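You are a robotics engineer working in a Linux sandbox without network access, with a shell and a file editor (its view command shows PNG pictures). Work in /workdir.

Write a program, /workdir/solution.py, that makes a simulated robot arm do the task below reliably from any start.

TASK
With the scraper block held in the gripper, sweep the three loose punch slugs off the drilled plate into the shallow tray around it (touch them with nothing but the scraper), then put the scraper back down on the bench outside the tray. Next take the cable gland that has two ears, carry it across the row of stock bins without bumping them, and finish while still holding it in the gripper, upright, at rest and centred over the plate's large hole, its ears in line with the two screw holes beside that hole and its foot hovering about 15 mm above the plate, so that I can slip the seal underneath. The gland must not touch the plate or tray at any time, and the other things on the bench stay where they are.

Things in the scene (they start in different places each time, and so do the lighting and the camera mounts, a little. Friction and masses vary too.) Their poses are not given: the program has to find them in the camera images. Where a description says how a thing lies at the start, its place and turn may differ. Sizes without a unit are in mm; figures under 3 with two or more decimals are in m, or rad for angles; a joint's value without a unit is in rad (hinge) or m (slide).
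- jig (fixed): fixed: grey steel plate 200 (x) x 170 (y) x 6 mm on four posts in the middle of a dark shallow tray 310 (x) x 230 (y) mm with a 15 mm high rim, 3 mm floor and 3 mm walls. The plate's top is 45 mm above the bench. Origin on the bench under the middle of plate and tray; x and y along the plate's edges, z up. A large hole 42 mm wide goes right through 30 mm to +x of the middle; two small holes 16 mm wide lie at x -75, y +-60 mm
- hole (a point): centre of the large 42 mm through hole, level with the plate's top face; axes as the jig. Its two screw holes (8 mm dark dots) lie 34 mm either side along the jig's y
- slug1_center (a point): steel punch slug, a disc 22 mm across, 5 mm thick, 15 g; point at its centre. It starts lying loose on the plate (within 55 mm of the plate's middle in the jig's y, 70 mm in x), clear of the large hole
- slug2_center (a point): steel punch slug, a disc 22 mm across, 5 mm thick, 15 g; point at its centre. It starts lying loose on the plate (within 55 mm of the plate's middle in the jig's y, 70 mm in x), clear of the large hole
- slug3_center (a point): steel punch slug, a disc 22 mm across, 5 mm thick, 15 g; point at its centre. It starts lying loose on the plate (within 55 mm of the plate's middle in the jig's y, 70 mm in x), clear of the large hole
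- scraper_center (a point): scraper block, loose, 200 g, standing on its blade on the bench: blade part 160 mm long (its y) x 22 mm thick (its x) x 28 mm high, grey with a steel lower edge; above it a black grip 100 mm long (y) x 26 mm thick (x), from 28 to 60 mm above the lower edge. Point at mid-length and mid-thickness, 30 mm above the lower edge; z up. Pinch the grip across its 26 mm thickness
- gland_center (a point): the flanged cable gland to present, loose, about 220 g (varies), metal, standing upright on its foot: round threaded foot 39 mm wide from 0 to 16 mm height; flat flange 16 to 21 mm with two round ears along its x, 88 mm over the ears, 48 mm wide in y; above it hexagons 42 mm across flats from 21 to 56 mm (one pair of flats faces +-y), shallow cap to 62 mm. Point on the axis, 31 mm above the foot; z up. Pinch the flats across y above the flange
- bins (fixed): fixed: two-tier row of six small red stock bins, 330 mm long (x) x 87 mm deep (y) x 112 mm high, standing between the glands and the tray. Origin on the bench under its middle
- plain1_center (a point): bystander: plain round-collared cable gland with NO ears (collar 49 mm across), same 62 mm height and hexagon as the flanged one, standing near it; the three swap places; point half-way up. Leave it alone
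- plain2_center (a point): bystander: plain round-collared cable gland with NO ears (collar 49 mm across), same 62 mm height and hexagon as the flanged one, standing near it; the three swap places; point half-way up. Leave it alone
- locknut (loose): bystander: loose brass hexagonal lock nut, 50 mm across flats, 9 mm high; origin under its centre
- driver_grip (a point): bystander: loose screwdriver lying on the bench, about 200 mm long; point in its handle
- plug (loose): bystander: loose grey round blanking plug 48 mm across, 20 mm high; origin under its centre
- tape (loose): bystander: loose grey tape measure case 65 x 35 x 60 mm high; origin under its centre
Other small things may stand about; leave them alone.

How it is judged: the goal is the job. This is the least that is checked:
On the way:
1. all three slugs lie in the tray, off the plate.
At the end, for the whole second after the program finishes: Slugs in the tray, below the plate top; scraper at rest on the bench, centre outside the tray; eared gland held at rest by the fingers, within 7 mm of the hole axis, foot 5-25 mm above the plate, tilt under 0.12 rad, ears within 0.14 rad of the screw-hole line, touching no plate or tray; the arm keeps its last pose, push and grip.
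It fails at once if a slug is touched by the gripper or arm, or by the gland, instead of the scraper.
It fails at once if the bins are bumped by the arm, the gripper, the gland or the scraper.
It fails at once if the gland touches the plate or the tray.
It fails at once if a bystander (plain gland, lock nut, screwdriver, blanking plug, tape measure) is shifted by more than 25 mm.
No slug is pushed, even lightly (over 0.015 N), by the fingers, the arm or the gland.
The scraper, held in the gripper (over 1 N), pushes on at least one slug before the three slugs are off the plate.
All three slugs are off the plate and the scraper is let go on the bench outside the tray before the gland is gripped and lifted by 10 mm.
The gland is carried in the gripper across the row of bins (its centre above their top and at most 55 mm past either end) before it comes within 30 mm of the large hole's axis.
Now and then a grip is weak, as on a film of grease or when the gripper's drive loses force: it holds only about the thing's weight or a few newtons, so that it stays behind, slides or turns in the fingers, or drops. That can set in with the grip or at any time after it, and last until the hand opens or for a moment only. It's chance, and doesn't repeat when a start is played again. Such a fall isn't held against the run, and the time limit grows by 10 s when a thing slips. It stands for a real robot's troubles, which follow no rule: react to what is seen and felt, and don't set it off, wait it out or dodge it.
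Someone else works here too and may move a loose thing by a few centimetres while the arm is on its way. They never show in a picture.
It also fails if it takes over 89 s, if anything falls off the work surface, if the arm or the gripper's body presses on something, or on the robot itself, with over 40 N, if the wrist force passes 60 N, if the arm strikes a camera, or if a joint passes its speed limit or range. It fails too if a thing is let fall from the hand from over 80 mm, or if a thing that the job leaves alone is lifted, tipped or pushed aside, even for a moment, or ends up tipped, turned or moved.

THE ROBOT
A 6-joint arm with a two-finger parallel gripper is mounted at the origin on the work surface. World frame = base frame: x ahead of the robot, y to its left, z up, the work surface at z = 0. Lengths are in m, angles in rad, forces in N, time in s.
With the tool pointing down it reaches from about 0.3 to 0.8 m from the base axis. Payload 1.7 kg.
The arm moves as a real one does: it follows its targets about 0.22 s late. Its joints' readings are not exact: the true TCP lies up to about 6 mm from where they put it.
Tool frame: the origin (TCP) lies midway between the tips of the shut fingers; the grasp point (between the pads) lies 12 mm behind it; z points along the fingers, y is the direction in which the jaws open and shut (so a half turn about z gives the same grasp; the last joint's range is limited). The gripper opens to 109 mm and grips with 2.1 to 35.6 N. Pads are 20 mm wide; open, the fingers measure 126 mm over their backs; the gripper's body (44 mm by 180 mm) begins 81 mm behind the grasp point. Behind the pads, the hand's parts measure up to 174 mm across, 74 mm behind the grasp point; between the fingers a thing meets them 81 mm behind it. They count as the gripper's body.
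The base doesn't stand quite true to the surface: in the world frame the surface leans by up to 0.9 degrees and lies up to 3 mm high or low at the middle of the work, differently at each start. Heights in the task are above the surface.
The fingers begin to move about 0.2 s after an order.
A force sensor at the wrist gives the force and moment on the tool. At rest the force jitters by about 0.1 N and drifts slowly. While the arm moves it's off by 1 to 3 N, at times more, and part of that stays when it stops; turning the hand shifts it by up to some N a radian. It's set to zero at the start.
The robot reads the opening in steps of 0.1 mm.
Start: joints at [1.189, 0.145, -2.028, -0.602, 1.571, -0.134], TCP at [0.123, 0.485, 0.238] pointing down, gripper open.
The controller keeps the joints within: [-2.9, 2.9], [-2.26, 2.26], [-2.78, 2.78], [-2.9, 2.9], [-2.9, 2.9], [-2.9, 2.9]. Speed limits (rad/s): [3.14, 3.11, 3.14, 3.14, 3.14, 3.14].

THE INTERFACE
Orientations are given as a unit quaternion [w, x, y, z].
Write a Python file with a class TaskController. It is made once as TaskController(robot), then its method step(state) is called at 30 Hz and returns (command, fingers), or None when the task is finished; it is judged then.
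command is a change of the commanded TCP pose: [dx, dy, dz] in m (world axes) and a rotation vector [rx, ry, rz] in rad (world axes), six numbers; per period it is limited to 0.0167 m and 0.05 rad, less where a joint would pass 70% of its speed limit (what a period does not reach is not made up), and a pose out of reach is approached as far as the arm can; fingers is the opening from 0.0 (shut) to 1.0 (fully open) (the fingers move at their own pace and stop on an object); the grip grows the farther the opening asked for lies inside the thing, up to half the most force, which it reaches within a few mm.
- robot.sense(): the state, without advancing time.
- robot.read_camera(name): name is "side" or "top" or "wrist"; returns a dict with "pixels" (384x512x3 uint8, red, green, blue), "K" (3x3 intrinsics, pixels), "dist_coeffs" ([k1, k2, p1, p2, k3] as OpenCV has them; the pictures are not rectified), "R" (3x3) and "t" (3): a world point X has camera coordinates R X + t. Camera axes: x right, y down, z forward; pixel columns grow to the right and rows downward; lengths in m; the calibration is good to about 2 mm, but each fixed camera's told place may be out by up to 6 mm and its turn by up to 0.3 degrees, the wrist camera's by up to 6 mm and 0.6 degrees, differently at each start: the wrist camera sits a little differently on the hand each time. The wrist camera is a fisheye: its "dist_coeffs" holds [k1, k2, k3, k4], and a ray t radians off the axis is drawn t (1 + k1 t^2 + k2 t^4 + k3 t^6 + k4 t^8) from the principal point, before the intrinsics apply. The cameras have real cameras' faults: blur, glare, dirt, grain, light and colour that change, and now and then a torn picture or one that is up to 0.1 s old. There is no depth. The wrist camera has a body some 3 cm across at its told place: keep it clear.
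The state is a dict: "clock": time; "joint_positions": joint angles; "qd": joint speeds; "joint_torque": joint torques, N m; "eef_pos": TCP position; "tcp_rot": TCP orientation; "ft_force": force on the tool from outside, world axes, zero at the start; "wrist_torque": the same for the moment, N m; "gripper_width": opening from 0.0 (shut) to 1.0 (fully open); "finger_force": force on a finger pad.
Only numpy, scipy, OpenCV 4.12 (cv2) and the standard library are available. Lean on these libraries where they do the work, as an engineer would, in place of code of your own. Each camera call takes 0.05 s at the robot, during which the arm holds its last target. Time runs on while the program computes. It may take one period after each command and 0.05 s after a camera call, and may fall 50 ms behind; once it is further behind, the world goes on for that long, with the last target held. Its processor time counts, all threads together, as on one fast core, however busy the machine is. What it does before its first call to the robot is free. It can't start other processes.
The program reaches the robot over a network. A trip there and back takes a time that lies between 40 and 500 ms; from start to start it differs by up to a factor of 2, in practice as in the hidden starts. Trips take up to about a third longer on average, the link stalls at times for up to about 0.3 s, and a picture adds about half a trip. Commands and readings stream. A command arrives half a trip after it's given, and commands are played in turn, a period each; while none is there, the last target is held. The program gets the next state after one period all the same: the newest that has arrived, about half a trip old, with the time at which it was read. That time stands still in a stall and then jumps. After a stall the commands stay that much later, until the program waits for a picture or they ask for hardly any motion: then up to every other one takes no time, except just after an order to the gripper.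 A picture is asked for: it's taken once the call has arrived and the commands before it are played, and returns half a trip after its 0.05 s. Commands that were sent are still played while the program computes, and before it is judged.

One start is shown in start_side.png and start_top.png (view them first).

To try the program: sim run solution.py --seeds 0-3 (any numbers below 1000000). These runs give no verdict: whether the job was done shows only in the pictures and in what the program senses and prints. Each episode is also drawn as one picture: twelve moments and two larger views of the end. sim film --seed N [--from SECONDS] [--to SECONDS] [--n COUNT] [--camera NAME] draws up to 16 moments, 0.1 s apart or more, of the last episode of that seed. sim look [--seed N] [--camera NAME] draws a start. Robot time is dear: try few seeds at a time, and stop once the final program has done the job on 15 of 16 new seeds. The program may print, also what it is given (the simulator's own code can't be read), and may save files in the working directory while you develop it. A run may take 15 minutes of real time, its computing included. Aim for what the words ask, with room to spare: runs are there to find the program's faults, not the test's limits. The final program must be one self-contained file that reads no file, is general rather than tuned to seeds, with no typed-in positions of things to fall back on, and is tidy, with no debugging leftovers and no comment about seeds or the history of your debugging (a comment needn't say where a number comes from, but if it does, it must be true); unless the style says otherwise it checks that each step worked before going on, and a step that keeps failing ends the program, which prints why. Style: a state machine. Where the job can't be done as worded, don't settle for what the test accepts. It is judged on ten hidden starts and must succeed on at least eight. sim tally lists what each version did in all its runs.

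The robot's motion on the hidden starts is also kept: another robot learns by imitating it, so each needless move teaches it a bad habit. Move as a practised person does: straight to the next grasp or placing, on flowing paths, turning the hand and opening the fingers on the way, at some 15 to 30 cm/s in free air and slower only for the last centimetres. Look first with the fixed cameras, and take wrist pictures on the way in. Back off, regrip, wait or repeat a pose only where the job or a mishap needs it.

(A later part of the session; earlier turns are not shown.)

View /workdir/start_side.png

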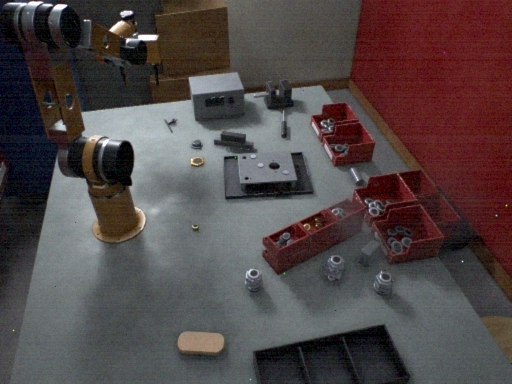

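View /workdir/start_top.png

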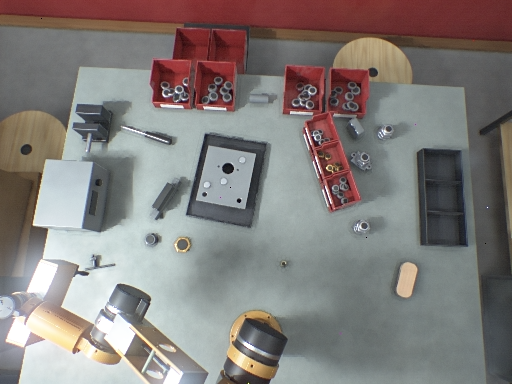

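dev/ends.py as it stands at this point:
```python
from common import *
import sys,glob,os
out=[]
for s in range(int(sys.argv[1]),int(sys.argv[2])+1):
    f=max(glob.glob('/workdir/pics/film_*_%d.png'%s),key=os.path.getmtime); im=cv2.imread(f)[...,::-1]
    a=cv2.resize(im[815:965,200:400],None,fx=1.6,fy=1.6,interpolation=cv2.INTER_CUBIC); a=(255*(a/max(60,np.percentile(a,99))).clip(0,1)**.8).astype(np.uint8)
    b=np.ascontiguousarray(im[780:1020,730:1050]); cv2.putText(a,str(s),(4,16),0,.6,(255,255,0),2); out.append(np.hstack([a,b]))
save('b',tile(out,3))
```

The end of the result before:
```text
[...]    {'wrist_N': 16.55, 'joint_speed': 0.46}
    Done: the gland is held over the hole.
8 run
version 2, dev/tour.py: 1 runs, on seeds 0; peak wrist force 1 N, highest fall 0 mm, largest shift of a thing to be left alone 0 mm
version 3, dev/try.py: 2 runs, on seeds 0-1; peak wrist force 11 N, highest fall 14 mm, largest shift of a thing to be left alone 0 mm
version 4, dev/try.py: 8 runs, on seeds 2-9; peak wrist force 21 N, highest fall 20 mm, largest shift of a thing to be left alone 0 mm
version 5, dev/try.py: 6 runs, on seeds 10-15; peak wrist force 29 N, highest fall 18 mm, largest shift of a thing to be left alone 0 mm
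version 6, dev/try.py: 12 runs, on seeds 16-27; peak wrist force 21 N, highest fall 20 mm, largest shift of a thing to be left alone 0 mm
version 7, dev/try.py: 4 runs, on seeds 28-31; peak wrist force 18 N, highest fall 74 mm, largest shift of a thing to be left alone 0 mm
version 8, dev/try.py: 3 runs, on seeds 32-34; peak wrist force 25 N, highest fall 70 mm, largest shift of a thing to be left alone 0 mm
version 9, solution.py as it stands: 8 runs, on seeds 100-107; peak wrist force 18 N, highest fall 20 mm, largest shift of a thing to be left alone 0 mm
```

```bash
cd /workdir; sim run solution.py --seeds 108-115 | grep -v -e drawn -e printed | sed 's/peaks (forces.*limit)://'; sim tally | tail -1; cd dev; sed -i 's/im\[815:965,200:400\],None,fx=1.6,fy=1.6/im[795:975,180:420],None,fx=4\/3,fy=4\/3/' ends.py; python3 ends.py 100 115
```

View /workdir/pics/b.png

```text
seed 108: ran (26.54 s, 0.39 s of it while the program computed)
   {'wrist_N': 16.92, 'joint_speed': 0.38}; upsets: ['scraper was moved 27 mm at 2.3 s']
    CARRY_GLAND: the grip on the gland is weak.
    CARRY_GLAND: the grip on the gland is weak.
    Done: the gland is held over the hole.
seed 109: ran (24.96 s, 0.4 s of it while the program computed)
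   {'wrist_N': 14.92, 'joint_speed': 0.49}
    Done: the gland is held over the hole.
seed 110: ran (23.59 s, 0.41 s of it while the program computed)
   {'wrist_N': 29.91, 'joint_speed': 0.43}
    Done: the gland is held over the hole.
seed 111: ran (24.34 s, 0.39 s of it while the program computed)
   {'wrist_N': 13.14, 'joint_speed': 0.37}
    Done: the gland is held over the hole.
seed 112: ran (24.48 s, 0.33 s of it while the program computed)
   {'wrist_N': 13.62, 'joint_speed': 0.27}
    Done: the gland is held over the hole.
seed 113: ran (24.75 s, 0.36 s of it while the program computed)
   {'wrist_N': 10.76, 'joint_speed': 0.46}
    Done: the gland is held over the hole.
seed 114: ran (25.37 s, 0.4 s of it while the program computed)
   {'wrist_N': 14.27, 'joint_speed': 0.33}
    CARRY_SCRAPER: the grip on the scraper is weak.
    Done: the gland is held over the hole.
seed 115: ran (25.78 s, 0.38 s of it while the program computed)
   {'wrist_N': 4.71, 'joint_speed': 0.38}
    Done: the gland is held over the hole.
8 run
version 9, solution.py as it stands: 16 runs, on seeds 100-115; peak wrist force 30 N, highest fall 20 mm, largest shift of a thing to be left alone 0 mm
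```

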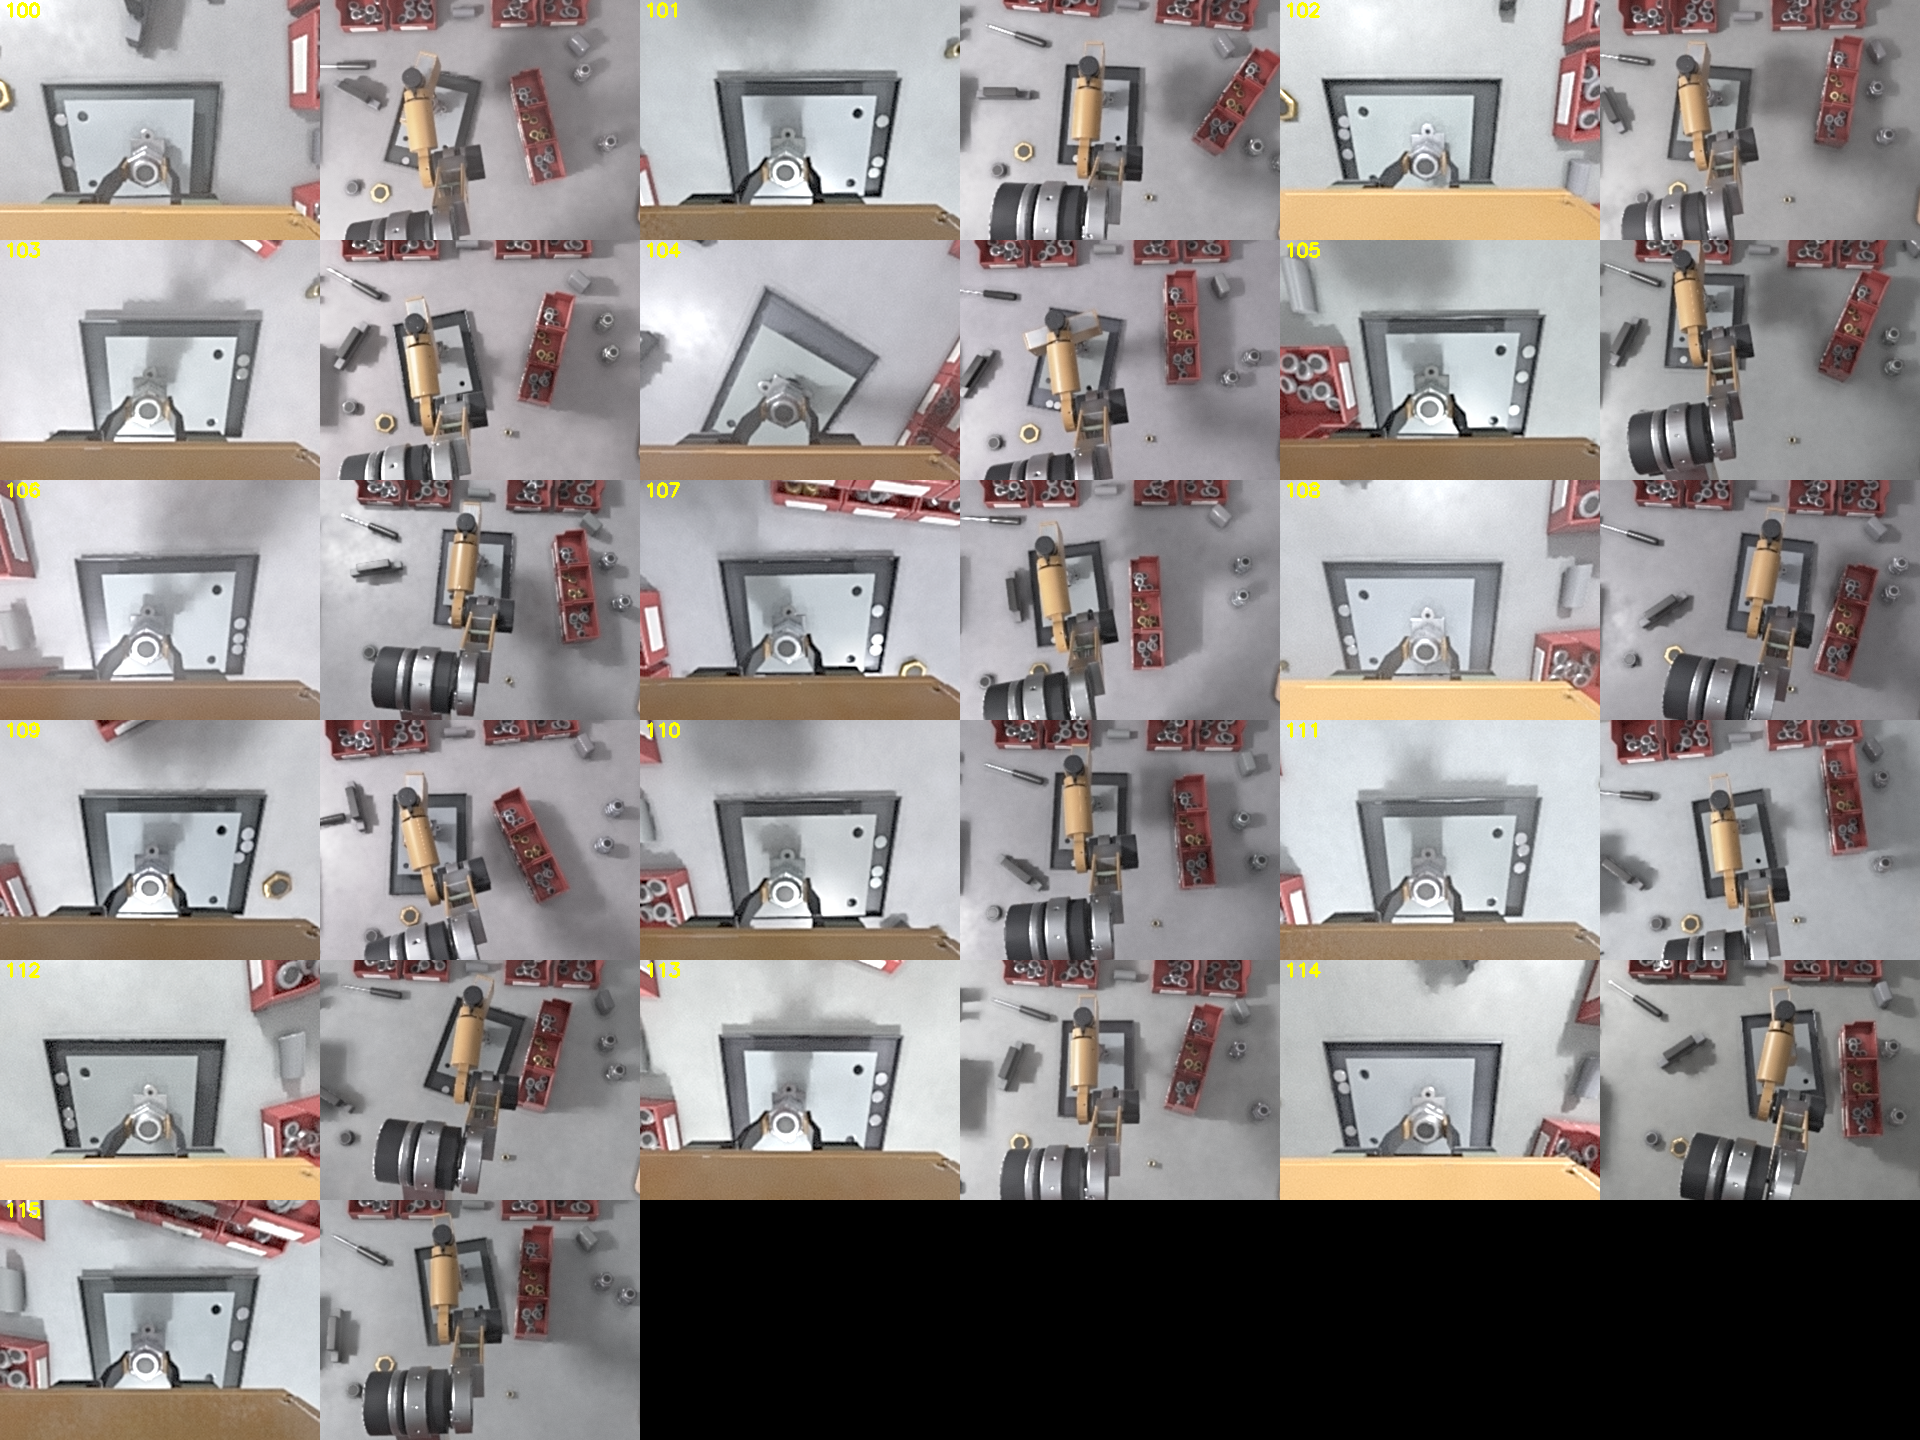

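```bash
cd /workdir && cat dev/vis.py dev/ctl.py | cmp - solution.py && echo same; sim tally | tail -30; for s in 100 103 115 104; do sim film --seed $s --from 5 --to 12 --n 12 --camera side; done
```

```text
same
version 1, dev/probe.py: 24 runs, on seeds 0-23; peak wrist force 0 N, highest fall 0 mm, largest shift of a thing to be left alone 0 mm
version 2, dev/tour.py: 1 runs, on seeds 0; peak wrist force 1 N, highest fall 0 mm, largest shift of a thing to be left alone 0 mm
version 3, dev/try.py: 2 runs, on seeds 0-1; peak wrist force 11 N, highest fall 14 mm, largest shift of a thing to be left alone 0 mm
version 4, dev/try.py: 8 runs, on seeds 2-9; peak wrist force 21 N, highest fall 20 mm, largest shift of a thing to be left alone 0 mm
version 5, dev/try.py: 6 runs, on seeds 10-15; peak wrist force 29 N, highest fall 18 mm, largest shift of a thing to be left alone 0 mm
version 6, dev/try.py: 12 runs, on seeds 16-27; peak wrist force 21 N, highest fall 20 mm, largest shift of a thing to be left alone 0 mm
version 7, dev/try.py: 4 runs, on seeds 28-31; peak wrist force 18 N, highest fall 74 mm, largest shift of a thing to be left alone 0 mm
version 8, dev/try.py: 3 runs, on seeds 32-34; peak wrist force 25 N, highest fall 70 mm, largest shift of a thing to be left alone 0 mm
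version 9, solution.py as it stands: 16 runs, on seeds 100-115; peak wrist force 30 N, highest fall 20 mm, largest shift of a thing to be left alone 0 mm
picture: /workdir/pics/part_0_100.png
picture: /workdir/pics/part_1_103.png
picture: /workdir/pics/part_2_115.png
picture: /workdir/pics/part_3_104.png
```

View /workdir/pics/part_0_100.png

View /workdir/pics/part_2_115.png

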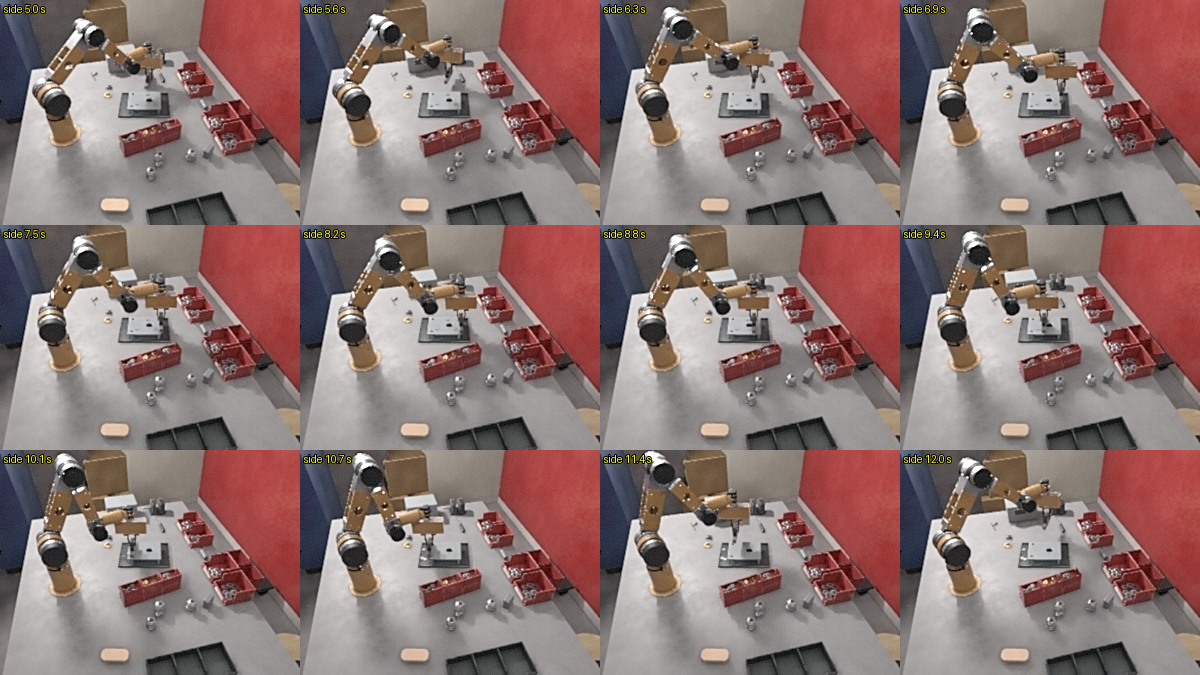

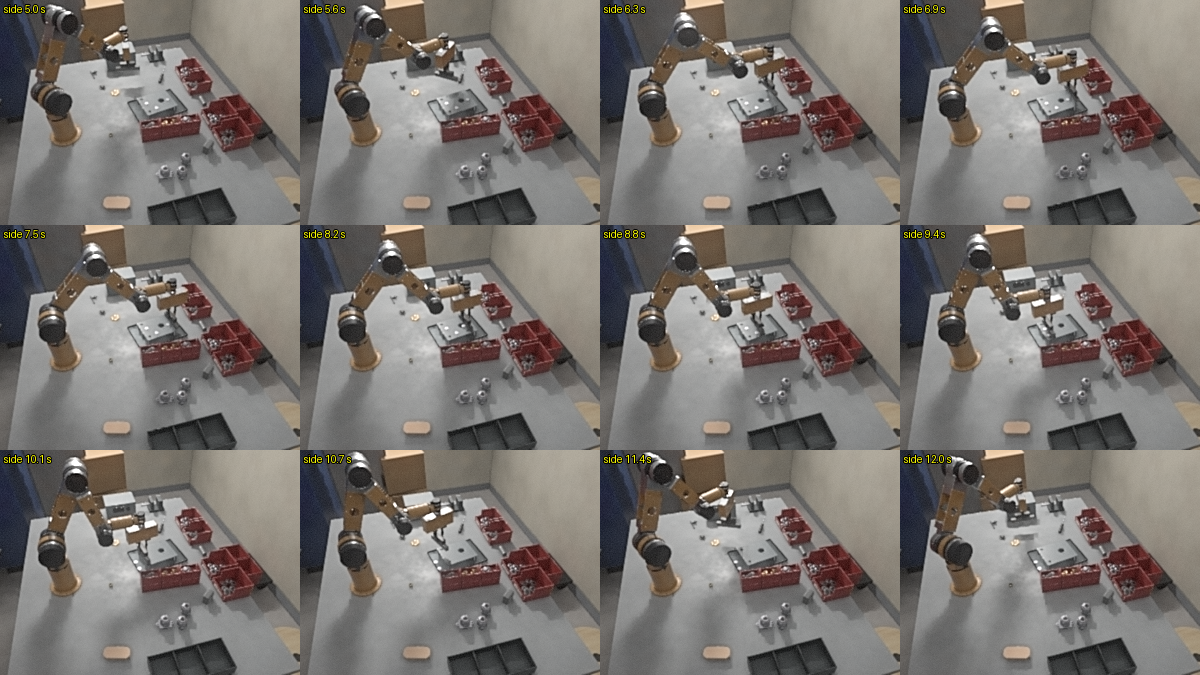

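```bash
cd /workdir && for s in 100 103 115; do sim film --seed $s --from 7.5 --to 11.5 --n 12 --camera wrist; done; for s in 100 103 115 104; do sim film --seed $s --from 0 --to 15.5 --n 2 --camera top; done
```

```text
picture: /workdir/pics/part_4_100.png
picture: /workdir/pics/part_5_103.png
picture: /workdir/pics/part_6_115.png
picture: /workdir/pics/part_7_100.png
picture: /workdir/pics/part_8_103.png
picture: /workdir/pics/part_9_115.png
picture: /workdir/pics/part_10_104.png
```

View /workdir/pics/part_4_100.png

View /workdir/pics/part_5_103.png

View /workdir/pics/part_6_115.png

View /workdir/pics/part_10_104.png

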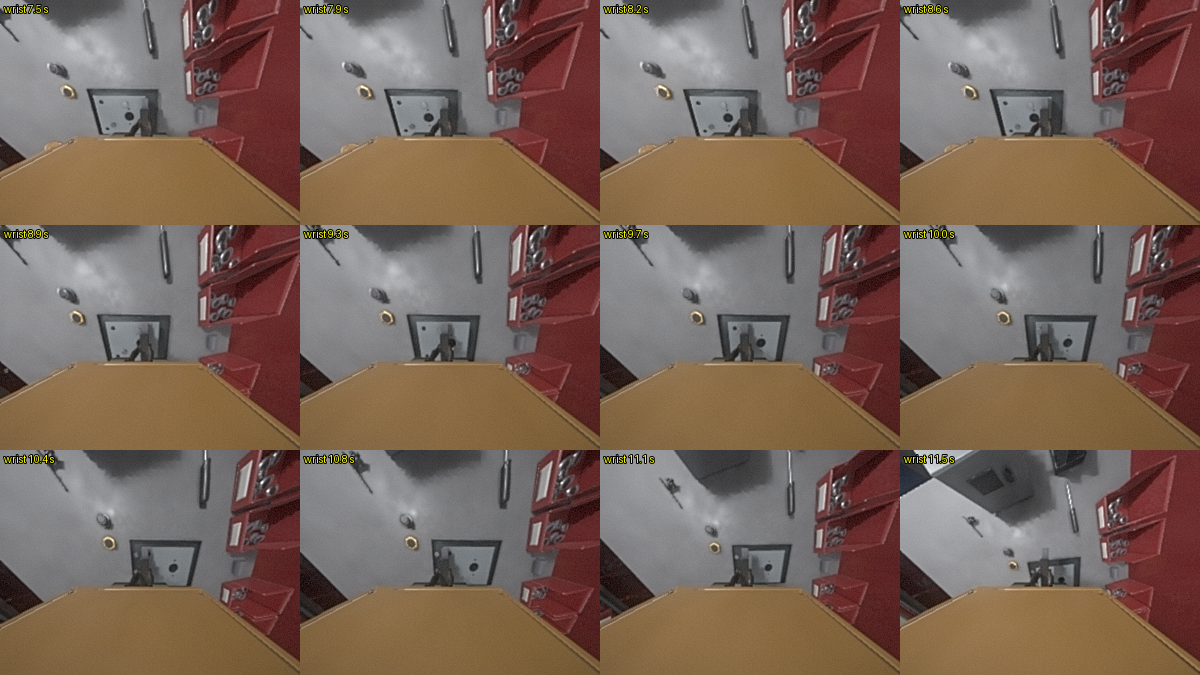

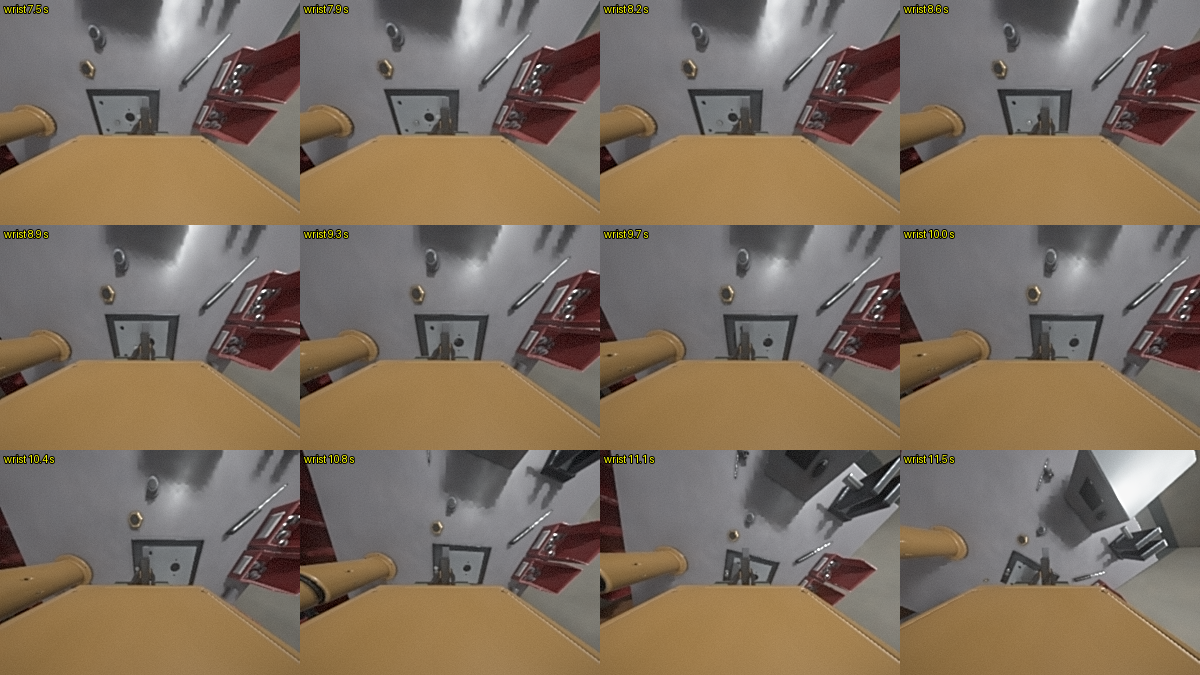

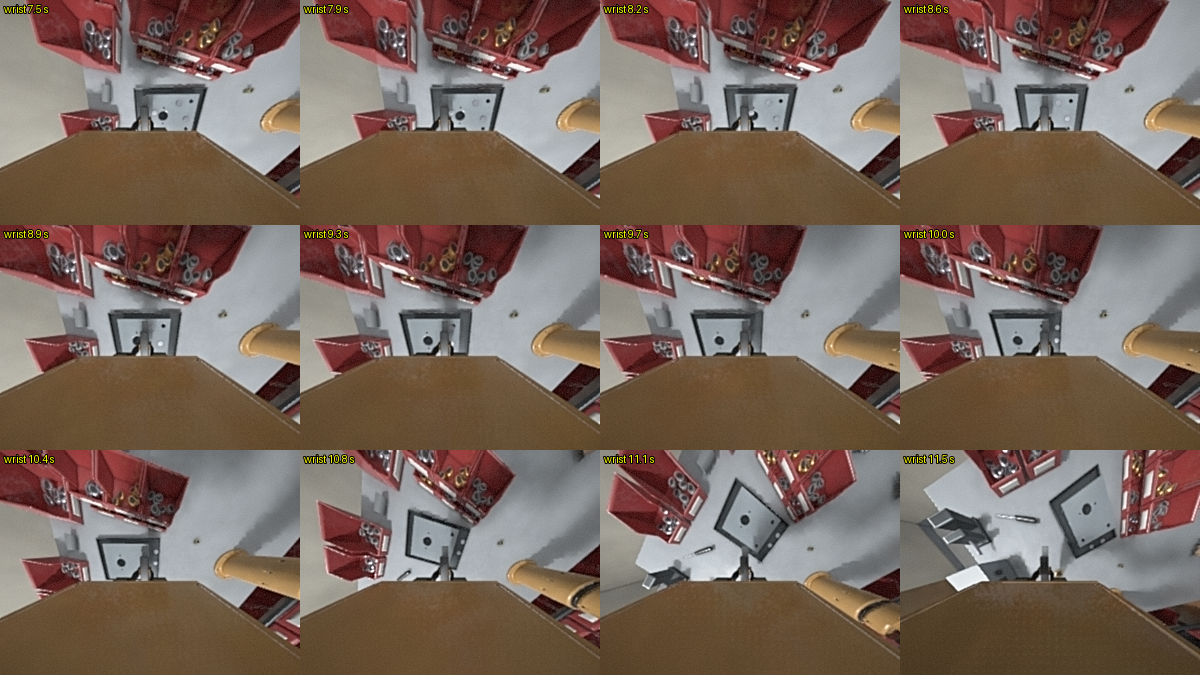

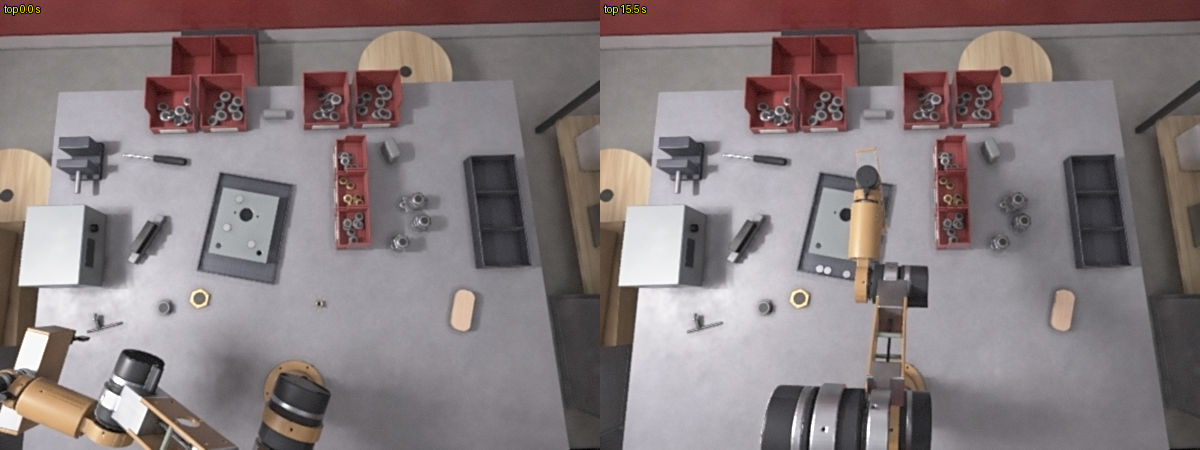

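```bash
cd /workdir && python3 -c "
import cv2,numpy as np
rows=[]
for f in ['part_7_100','part_8_103','part_9_115']:
    im=cv2.imread('pics/'+f+'.png'); w=im.shape[1]//2
    rows.append(np.hstack([cv2.resize(im[120:340,o+130:o+400],None,fx=2.2,fy=2.2,interpolation=cv2.INTER_CUBIC) for o in (0,w)]))
cv2.imwrite('pics/c.png',np.vstack(rows))"
```

View /workdir/pics/c.png

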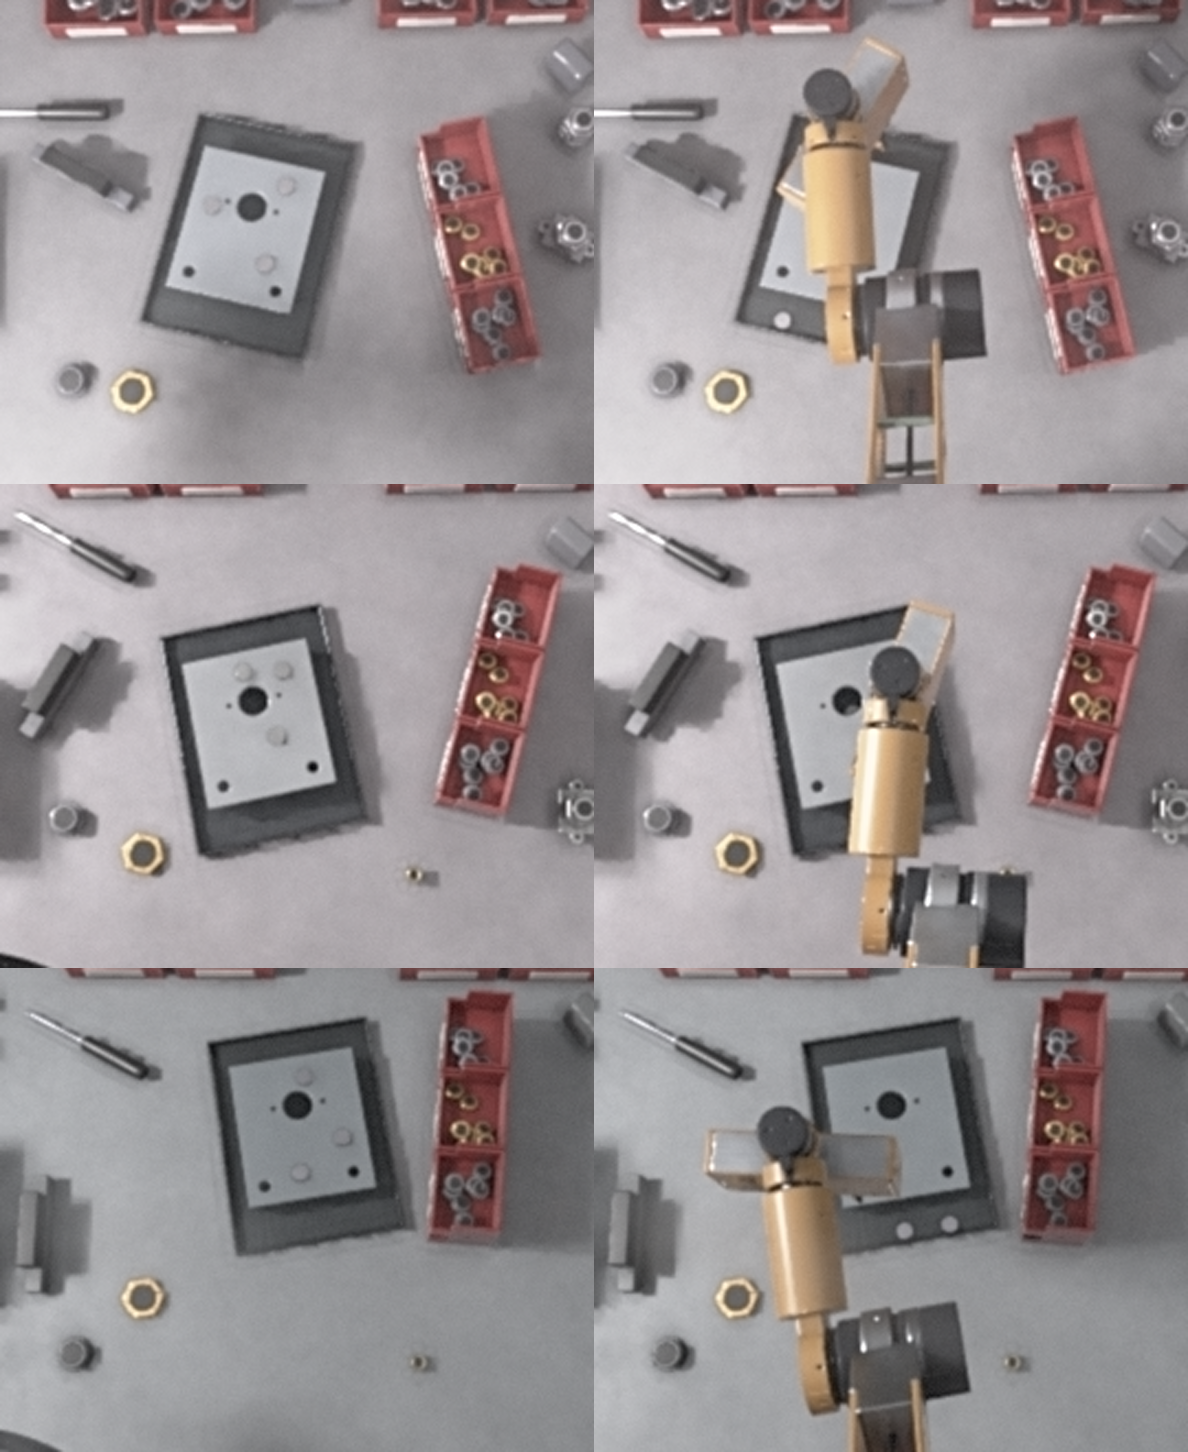

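```bash
cd /workdir && f=$(sim film --seed 100 --from 13 --to 18.5 --n 2 --camera top | awk '{print $2}') && python3 -c "
import cv2,numpy as np
im=cv2.imread('$f'); w=im.shape[1]//2
cv2.imwrite('pics/c.png',np.hstack([cv2.resize(im[150:320,o+170:o+320],None,fx=4,fy=4,interpolation=cv2.INTER_CUBIC) for o in (0,w)]))"
```

View /workdir/pics/c.png

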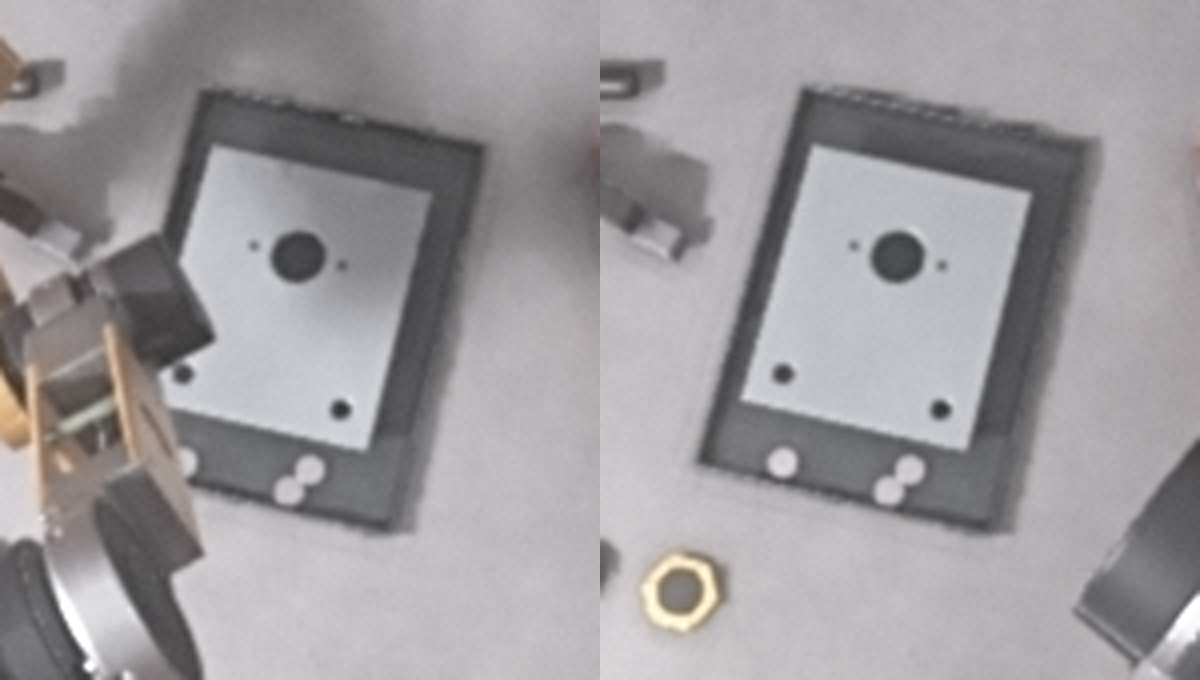

